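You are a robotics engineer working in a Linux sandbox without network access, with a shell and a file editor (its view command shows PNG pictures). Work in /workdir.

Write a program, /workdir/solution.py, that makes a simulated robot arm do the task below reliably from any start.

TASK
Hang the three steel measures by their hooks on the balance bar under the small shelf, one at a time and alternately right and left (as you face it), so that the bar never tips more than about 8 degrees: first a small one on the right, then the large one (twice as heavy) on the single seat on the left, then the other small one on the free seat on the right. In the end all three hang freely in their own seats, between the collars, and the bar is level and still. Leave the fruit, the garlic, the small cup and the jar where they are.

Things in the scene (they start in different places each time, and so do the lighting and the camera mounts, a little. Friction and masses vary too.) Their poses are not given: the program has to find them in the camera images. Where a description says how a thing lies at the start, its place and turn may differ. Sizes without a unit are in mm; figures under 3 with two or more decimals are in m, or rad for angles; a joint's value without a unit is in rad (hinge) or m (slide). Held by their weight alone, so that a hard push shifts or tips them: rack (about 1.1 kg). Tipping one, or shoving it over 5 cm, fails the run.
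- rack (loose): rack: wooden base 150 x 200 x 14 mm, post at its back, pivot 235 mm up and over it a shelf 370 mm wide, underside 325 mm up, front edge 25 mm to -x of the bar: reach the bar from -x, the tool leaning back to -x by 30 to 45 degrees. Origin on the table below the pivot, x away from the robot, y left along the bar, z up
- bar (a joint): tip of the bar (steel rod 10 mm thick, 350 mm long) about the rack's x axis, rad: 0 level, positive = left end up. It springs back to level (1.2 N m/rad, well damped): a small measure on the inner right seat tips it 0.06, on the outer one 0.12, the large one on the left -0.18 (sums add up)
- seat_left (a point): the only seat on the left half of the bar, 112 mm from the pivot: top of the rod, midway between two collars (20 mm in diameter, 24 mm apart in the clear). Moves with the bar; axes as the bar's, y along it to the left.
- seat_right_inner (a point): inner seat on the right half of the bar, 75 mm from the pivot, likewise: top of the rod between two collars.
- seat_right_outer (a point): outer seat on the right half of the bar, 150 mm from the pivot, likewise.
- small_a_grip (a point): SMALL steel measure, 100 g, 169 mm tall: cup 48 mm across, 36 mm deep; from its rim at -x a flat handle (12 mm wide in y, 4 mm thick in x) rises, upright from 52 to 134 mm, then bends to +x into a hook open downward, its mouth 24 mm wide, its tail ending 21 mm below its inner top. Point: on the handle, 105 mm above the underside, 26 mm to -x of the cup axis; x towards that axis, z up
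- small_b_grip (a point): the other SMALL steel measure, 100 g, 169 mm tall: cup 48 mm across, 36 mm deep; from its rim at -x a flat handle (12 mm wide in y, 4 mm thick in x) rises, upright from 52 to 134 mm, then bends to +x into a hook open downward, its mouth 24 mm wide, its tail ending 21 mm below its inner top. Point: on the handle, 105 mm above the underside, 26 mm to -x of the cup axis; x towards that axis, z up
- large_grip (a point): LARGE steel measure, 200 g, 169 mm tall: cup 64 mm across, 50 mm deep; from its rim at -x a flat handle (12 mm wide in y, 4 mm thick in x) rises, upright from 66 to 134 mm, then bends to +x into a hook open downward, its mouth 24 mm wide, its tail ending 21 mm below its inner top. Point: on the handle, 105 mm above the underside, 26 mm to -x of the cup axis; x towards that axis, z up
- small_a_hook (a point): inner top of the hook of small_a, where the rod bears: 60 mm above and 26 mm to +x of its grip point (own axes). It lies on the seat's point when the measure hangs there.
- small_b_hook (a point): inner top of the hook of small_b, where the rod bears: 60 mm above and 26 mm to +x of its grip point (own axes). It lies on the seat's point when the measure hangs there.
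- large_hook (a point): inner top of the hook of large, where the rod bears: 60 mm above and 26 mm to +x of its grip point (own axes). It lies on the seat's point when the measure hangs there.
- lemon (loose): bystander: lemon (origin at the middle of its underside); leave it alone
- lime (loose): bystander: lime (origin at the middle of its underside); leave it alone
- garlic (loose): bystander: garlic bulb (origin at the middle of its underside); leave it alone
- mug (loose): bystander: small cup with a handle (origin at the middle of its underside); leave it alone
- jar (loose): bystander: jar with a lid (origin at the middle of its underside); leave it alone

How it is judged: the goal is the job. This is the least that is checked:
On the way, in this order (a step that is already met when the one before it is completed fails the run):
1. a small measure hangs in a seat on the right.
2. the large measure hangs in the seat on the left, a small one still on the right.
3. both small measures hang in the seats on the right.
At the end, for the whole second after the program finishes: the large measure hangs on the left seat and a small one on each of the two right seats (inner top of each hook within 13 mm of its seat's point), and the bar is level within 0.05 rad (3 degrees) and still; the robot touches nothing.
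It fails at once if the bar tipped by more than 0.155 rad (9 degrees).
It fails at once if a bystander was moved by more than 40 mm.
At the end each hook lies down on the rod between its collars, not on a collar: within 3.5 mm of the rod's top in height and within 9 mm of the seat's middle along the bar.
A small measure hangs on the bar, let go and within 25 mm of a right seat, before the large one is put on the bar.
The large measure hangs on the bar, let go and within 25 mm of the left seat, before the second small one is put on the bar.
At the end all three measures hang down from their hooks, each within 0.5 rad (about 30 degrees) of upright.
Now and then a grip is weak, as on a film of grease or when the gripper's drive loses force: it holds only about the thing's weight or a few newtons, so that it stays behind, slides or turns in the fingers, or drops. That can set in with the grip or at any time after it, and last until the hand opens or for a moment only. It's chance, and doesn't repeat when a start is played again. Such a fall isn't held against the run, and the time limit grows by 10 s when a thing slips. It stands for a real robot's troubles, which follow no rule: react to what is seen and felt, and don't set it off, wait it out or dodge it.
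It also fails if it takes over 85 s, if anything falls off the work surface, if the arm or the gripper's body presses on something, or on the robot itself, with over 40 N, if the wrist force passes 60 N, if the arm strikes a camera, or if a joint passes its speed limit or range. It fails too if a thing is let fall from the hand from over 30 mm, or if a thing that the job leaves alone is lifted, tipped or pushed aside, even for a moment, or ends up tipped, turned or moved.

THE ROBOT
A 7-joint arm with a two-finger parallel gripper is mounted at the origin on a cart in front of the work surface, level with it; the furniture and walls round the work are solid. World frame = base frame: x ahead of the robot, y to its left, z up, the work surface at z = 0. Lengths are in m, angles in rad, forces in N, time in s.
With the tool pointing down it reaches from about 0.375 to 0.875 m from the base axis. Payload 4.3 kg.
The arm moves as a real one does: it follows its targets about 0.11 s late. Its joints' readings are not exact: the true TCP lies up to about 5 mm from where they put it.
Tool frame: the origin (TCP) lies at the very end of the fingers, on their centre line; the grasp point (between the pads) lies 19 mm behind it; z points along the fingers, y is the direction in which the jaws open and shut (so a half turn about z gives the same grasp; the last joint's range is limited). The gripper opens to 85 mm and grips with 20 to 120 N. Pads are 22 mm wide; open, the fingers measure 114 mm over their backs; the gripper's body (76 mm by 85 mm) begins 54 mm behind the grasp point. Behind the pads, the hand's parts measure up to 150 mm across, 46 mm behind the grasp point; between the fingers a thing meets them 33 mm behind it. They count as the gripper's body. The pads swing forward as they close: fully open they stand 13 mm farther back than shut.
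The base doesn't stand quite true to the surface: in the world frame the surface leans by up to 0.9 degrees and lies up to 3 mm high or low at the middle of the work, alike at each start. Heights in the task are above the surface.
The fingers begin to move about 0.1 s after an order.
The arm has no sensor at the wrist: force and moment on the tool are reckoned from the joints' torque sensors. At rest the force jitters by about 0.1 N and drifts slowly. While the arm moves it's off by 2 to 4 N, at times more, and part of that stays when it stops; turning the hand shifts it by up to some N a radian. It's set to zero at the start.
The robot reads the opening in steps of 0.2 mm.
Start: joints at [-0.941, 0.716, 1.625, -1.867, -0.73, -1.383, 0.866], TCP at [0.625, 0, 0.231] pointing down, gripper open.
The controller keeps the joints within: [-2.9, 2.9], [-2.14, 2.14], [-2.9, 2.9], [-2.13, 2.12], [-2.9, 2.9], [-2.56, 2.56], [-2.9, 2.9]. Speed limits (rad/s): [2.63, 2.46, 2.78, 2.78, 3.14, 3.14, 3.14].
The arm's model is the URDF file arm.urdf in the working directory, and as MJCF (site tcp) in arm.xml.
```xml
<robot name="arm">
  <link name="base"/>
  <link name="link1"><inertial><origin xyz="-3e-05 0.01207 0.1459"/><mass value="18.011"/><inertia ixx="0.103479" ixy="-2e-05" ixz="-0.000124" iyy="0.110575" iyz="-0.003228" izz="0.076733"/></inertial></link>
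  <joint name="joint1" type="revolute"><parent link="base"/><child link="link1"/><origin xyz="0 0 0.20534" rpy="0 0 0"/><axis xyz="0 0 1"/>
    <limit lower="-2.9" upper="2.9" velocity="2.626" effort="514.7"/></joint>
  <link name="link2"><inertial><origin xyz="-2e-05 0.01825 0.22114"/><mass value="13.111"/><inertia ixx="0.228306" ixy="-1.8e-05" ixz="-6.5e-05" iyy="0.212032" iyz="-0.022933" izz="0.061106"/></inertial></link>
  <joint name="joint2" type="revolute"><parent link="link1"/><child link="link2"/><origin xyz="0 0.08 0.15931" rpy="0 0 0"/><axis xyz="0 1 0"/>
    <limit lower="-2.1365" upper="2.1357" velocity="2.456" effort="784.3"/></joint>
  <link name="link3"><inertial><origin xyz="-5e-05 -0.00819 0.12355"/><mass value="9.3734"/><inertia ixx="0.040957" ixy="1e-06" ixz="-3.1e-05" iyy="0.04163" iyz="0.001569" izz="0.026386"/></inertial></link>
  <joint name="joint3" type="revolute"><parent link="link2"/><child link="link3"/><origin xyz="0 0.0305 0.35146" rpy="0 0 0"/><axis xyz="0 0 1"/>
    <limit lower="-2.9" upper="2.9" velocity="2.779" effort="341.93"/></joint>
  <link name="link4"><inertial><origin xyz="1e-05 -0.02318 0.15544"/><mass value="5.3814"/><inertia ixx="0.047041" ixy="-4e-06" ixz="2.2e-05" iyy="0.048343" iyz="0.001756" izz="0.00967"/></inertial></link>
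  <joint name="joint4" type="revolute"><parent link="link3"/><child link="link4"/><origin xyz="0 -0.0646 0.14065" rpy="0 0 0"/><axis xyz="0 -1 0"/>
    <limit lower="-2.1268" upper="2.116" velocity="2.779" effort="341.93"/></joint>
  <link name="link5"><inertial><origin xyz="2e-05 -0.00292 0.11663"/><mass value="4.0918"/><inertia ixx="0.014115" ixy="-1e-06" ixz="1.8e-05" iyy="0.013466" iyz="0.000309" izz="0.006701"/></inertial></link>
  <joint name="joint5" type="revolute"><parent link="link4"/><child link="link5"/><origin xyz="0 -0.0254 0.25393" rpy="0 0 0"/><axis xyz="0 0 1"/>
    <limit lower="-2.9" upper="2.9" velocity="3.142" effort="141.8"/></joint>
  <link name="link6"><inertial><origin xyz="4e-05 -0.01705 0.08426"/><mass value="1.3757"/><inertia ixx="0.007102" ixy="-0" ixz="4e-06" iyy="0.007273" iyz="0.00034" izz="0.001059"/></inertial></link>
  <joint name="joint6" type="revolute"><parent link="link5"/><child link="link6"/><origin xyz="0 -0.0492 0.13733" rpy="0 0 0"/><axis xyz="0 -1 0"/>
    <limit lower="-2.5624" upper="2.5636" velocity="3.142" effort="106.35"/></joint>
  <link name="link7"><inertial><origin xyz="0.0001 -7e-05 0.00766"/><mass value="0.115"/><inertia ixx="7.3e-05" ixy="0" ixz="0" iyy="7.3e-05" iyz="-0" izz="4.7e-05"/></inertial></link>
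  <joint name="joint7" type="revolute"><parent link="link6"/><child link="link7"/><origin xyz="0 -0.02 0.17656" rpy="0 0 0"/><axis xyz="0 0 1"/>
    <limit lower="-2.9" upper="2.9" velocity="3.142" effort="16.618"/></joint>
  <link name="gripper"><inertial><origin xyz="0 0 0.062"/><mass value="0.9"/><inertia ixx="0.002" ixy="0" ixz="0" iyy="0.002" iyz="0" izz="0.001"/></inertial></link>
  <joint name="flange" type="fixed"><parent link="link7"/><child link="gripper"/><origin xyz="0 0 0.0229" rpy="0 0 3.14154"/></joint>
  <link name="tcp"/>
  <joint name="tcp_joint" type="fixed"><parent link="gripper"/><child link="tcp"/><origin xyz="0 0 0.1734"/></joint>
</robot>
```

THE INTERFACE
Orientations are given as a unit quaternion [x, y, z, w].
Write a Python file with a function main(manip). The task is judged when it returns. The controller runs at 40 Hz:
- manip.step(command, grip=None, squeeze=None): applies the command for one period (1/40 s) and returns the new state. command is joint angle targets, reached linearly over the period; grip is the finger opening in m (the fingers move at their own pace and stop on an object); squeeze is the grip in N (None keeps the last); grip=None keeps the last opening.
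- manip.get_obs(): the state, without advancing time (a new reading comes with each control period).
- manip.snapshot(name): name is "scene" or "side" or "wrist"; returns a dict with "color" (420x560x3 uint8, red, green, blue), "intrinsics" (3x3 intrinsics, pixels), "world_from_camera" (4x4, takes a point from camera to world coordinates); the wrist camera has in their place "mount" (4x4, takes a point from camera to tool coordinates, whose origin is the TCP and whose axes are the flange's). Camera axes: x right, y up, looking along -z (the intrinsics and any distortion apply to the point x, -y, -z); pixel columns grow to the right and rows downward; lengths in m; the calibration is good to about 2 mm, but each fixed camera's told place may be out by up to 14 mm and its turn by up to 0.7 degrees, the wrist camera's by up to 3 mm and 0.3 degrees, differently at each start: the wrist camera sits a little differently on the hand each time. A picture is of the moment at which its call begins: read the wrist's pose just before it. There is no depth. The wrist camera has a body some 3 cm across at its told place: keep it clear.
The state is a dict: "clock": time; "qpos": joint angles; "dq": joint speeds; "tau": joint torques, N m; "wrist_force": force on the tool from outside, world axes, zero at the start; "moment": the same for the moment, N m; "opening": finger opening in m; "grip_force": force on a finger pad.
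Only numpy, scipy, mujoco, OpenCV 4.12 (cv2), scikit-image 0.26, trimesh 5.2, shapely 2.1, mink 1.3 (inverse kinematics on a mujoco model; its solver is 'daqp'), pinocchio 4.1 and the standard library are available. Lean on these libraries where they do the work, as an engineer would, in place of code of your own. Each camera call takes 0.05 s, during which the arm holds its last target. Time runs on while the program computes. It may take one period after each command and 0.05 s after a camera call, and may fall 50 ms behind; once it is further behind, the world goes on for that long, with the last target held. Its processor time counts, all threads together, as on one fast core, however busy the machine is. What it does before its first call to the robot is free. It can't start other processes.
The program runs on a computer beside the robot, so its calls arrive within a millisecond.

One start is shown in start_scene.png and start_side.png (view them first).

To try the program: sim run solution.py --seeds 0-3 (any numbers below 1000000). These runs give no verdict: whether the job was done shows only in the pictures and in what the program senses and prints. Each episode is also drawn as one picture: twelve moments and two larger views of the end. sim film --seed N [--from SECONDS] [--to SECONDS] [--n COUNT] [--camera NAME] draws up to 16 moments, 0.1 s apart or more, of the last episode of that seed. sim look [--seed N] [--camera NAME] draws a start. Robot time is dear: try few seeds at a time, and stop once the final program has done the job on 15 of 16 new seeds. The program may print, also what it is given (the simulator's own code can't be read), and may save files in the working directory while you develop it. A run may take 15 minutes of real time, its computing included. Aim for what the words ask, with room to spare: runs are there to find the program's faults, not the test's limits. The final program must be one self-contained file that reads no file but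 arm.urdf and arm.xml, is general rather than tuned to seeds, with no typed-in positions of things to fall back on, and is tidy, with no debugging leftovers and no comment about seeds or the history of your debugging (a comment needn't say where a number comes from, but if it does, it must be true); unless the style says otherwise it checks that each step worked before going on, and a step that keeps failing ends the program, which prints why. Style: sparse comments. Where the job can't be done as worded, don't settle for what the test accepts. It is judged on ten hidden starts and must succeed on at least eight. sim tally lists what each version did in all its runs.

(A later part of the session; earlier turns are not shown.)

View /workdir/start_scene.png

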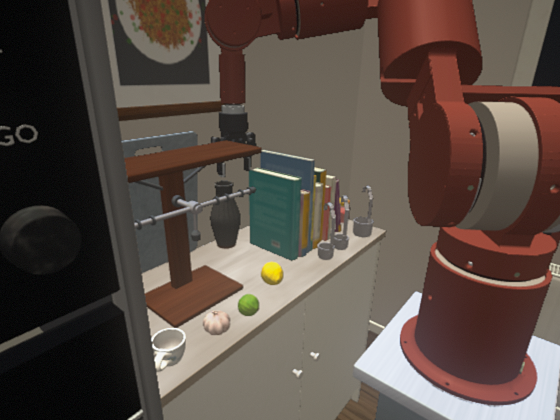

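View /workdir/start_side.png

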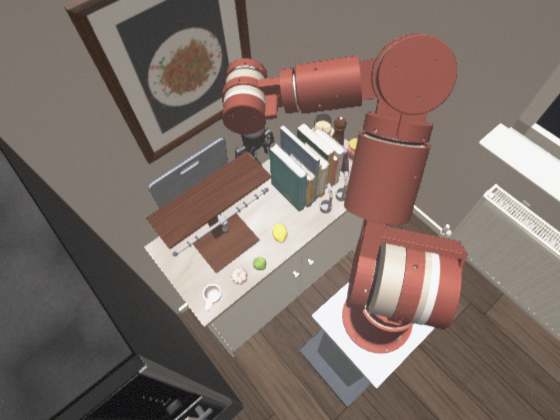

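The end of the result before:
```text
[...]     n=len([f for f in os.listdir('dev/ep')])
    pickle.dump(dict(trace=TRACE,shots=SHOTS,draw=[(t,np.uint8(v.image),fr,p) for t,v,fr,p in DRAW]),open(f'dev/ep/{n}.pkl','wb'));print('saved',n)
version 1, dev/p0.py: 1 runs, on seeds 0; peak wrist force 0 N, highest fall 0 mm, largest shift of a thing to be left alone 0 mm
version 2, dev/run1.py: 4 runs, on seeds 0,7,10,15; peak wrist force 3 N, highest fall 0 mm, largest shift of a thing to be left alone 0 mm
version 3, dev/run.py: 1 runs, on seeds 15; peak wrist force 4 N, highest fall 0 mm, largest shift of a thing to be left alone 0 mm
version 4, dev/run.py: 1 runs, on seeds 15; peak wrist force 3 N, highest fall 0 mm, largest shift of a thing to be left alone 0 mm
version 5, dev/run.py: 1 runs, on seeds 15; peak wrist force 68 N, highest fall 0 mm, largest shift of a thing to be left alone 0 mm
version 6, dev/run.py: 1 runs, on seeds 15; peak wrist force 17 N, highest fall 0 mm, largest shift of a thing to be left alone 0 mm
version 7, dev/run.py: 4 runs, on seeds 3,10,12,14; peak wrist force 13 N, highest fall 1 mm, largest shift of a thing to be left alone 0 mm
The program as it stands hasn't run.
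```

View /workdir/pics/film_13_14.png

```bash
cd /workdir && ls pics dev dev/ep; cat dev/log_*14*.txt | tail -120 | cut -c1-200
```

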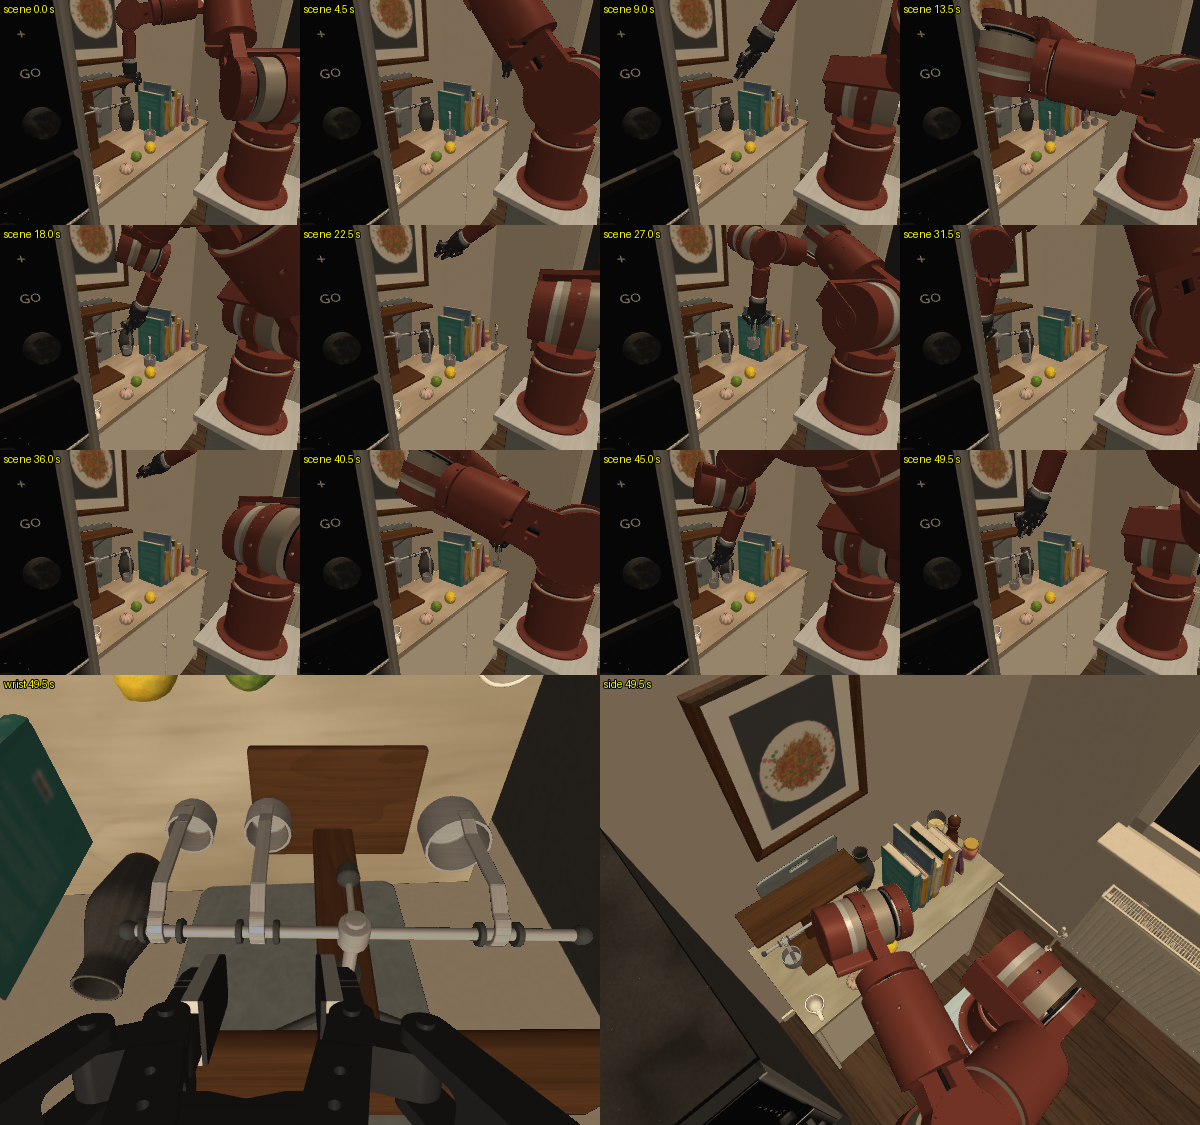

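```text
dev:
base.py
dbg.py
dist.png
dist.py
dist2.png
ep
g.py
go.sh
k.py
k2.py
log_10.txt
log_12.txt
log_14.txt
log_3.txt
mk.sh
motion.py
ov.py
ov_scene.png
ov_side.png
p0.pkl
p0.py
planrand.py
plantest.py
pr.sh
pr0.txt
pr1.txt
pr2.txt
pr3.txt
run.py
run1.py
s1.py
scene.png
scene_0.png
scene_1.png
scene_10.png
scene_11.png
scene_12.png
scene_13.png
scene_14.png
scene_15.png
scene_2.png
scene_3.png
scene_4.png
scene_5.png
scene_6.png
scene_7.png
scene_8.png
scene_9.png
show.py
side.png
side_0.png
side_1.png
side_10.png
side_11.png
side_12.png
side_13.png
side_14.png
side_15.png
side_2.png
side_3.png
side_4.png
side_5.png
side_6.png
side_7.png
side_8.png
side_9.png
sv_0.pkl
sv_1.pkl
sv_2.pkl
sv_3.pkl
t.png
t1.py
t10.py
t11.py
t12.py
t13.py
t14.py
t2.png
t2.py
t3.py
t4.py
t5.py
t6.py
t7.py
t8.py
t9.py
tail.py
tr.py
view.py
vision.py
wr_0.png
wr_1.png
wr_10.png
wr_11.png
wr_12.png
wr_13.png
wr_14.png
wr_15.png
wr_2.png
wr_3.png
wr_4.png
wr_6.png
wr_7.png
wr_8.png
wr_9.png
wrist.png
x.pkl
x.py

dev/ep:
0.pkl
1.pkl
2.pkl
3.pkl
4.pkl
5.pkl
6.pkl

pics:
film_10_3.png
film_11_10.png
film_12_12.png
film_13_14.png
film_2_0.png
film_3_10.png
film_4_15.png
film_5_7.png
film_6_15.png
film_7_15.png
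film_8_15.png
film_9_15.png
look_1.png
look_10.png
look_11.png
look_12.png
look_13.png
look_14.png
look_15.png
look_16.png
look_17.png
look_18.png
look_19.png
look_2.png
look_20.png
look_24.png
look_25.png
look_26.png
look_27.png
look_28.png
look_29.png
look_3.png
look_30.png
look_31.png
look_32.png
look_33.png
look_34.png
look_35.png
look_36.png
look_37.png
look_38.png
look_39.png
look_4.png
look_40.png
look_41.png
look_42.png
look_43.png
look_44.png
look_45.png
look_46.png
look_47.png
look_48.png
look_49.png
look_5.png
look_50.png
look_51.png
look_52.png
look_53.png
look_54.png
look_55.png
look_6.png
look_7.png
look_8.png
look_9.png
part_0_15.png
seed 14: ran (49.45 s, 1.7 s of it while the program computed)
  peaks (forces smoothed over 0.04 s; joint_speed as a share of its limit): {'wrist_N': 10.79, 'joint_speed': 0.59}
  printed:
      4.5 pads [-0.0011  0.0005  0.     -0.0001  0.0003  0.0004] 1.0
      6.8 standing large measure [ 0.5033 -0.0054  0.0028 -0.9288] 0.65 0.20 0.14
      6.9 standing small measure 1 [ 0.4179 -0.2388  0.006  -1.1069] 0.73 [ 0.4134 -0.344   0.0059 -0.9606] 0.80 0.25 0.19
      8.9 lemon (np.float64(0.42600000000000005), np.float64(0.08400000000000013), 0.026)
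      9.0 base [ 0.5583  0.2609 -0.001  -0.0314  0.0061 -0.0001] 0.8157894736842105
      9.1 bar [ 0.5579  0.2595  0.2413 -0.0263  0.006   0.0201] 0.7850467289719626 rel [-0.0018 -0.0015  0.2423  0.0051 -0.0001  0.0202]
      9.2 plan small measure 2 outer right pick (0, 27, 0) [ 0.52  1.39 -1.39 -2.01  1.68 -0.89  2.7 ] hang (31, 0) [ 1.02  0.92 -1.08 -1.93  1.53 -0.56  2.22]
      9.3 plan large measure left pick (0, 25, 0) [ 2.81 -1.2  -1.48 -1.8   1.65  1.9   2.37] hang (31, 0) [ 0.58  0.51  0.14 -1.78  2.32  0.58  1.36]
      9.4 plan small measure 1 inner right pick (0, 27, 0) [ 0.16  1.24 -1.28 -1.96  1.77 -0.87  2.17] hang (31, 0) [ 1.2   0.93 -1.07 -1.85  1.27 -0.5   2.65]
      9.5 plan small measure 2 outer right pick (0, 27, 0) [ 0.52  1.39 -1.39 -2.01  1.68 -0.89  2.7 ] hang (31, 0) [ 1.02  0.92 -1.08 -1.93  1.53 -0.56  2.22]
     11.3 pregrasp [ 0.4177 -0.2401  0.005  -1.1169 -0.002   0.    ] 0.82 rel [ 0.0011 -0.0008 -0.001  -0.0099  0.0032  0.0037]
     12.9 in hand 11 [ 0.0002 -0.0005  0.0007  0.0205  0.0087 -0.0067] hook [0.0015 0.0005 0.0007] 0.78
     13.6 in hand 1 [ 0.0001  0.     -0.0003  0.0086  0.0033 -0.0014] hook [ 0.0006  0.0002 -0.0004] 0.78
     15.8 in hand 1 [-0.0005 -0.0002  0.      0.0161  0.0034 -0.0064] hook [0.     0.0008 0.    ] 0.39
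     15.9 in hand 364 [-0.0074 -0.0002 -0.0073 -0.0175  0.0663  0.0017] hook [ 0.0027 -0.0006 -0.0076] 0.82
     15.9 bar [ 0.5571  0.2594  0.241  -0.0302  0.006   0.0144] 0.76 rel [-0.0008 -0.0001 -0.0003 -0.004  -0.     -0.0057]
     17.2 in hand 1 [ 0.     -0.     -0.0001 -0.0036  0.001   0.0008] hook [ 0.0002 -0.0002 -0.0001] 0.8
     20.6 bar [ 0.5568  0.2593  0.2412 -0.0307  0.0061  0.1354] 0.77 rel [-0.0003 -0.0001  0.0002 -0.0005 -0.     -0.0016]
     20.6 hung outer right [ 0.0002 -0.0036 -0.0009] [-0.0437 -0.0004  0.0194] 0.8
     20.8 plan large measure left pick (0, 25, 0) [ 2.81 -1.2  -1.48 -1.8   1.65  1.9   2.37] hang (31, 0) [ 0.58  0.51  0.14 -1.78  2.32  0.58  1.36]
     24.1 pregrasp [ 0.4969 -0.0088 -0.0009 -0.8194  0.002  -0.0106] 0.73 rel [-0.0011 -0.0072 -0.0037  0.1093  0.0069 -0.0065]
     25.7 in hand 11 [ 0.0002  0.0002  0.0001  0.0287  0.0029 -0.0102] hook [0.0006 0.0018 0.0001] 0.76
     26.4 in hand 1 [-0.0002 -0.0001 -0.0002 -0.0009  0.0029 -0.0014] hook [ 0.0003  0.0001 -0.0002] 0.78
     29.1 in hand 1 [-0.      0.     -0.0001  0.0005  0.0014 -0.    ] hook [ 0.0002  0.     -0.0001] 0.8
     29.1 bar [ 0.5567  0.2594  0.2431 -0.0336  0.0065  0.1329] 0.85 rel [-0.0001  0.0004  0.0019 -0.0029 -0.     -0.0025]
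     30.4 in hand 1 [ 0.0001  0.     -0.0001  0.0026  0.0006 -0.0001] hook [ 0.0002  0.     -0.0001] 0.79
     34.4 bar [ 0.5573  0.2588  0.2427 -0.0346  0.0065 -0.0398] 0.76 rel [ 0.0006 -0.0006 -0.0004 -0.001   0.      0.0104]
     34.4 hung left [ 0.0003 -0.0005 -0.0019] [ 0.0067  0.0072 -0.0246] 0.88
     34.5 plan small measure 1 inner right pick (0, 27, 0) [ 0.16  1.24 -1.28 -1.96  1.77 -0.87  2.17] hang (31, 0) [ 1.21  0.93 -1.08 -1.85  1.27 -0.5   2.66]
     37.8 pregrasp [ 0.4133 -0.3462  0.0052 -0.9812 -0.0005 -0.002 ] 0.82 rel [ 0.0017 -0.0013 -0.0007 -0.0206  0.0035  0.0026]
     39.4 in hand 11 [-0.0003 -0.0005  0.0012  0.0187  0.0094 -0.0048] hook [0.0011 0.0002 0.0012] 0.78
     40.0 in hand 1 [-0.0001 -0.0001 -0.0002  0.0054  0.002  -0.0021] hook [ 0.0002  0.0003 -0.0002] 0.77
     42.6 in hand 1 [-0.      0.0002 -0.      0.0069  0.0002 -0.0002] hook [ 0.      0.0002 -0.    ] 0.81
     42.6 bar [ 0.5562  0.2598  0.2421 -0.033   0.0065 -0.0363] 0.72 rel [-0.0011  0.001  -0.0006  0.0016 -0.      0.0035]
     43.8 in hand 1 [ 0.     -0.      0.      0.0024 -0.0005 -0.0007] hook [-0.0001  0.0001  0.    ] 0.79
     47.0 bar [ 0.5559  0.2597  0.2419 -0.0331  0.0065  0.0159] 0.79 rel [-0.0002 -0.0002 -0.0001 -0.0002 -0.     -0.0092]
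     47.0 hung inner right [-0.     -0.0012 -0.0018] [-0.0395 -0.0334  0.0218] 0.84
     48.1 bar [ 0.5559  0.2598  0.2421 -0.0336  0.0065  0.0144] 0.77 rel [-0.0001  0.0001  0.0001 -0.0005 -0.     -0.0014]
    All three measures hang in their seats and the bar is level.
     48.1 end
    low force [[14.09, 14.17]]
    saved 6
seed 14 drawn, picture: /workdir/pics/film_13_14.png
1 run
```

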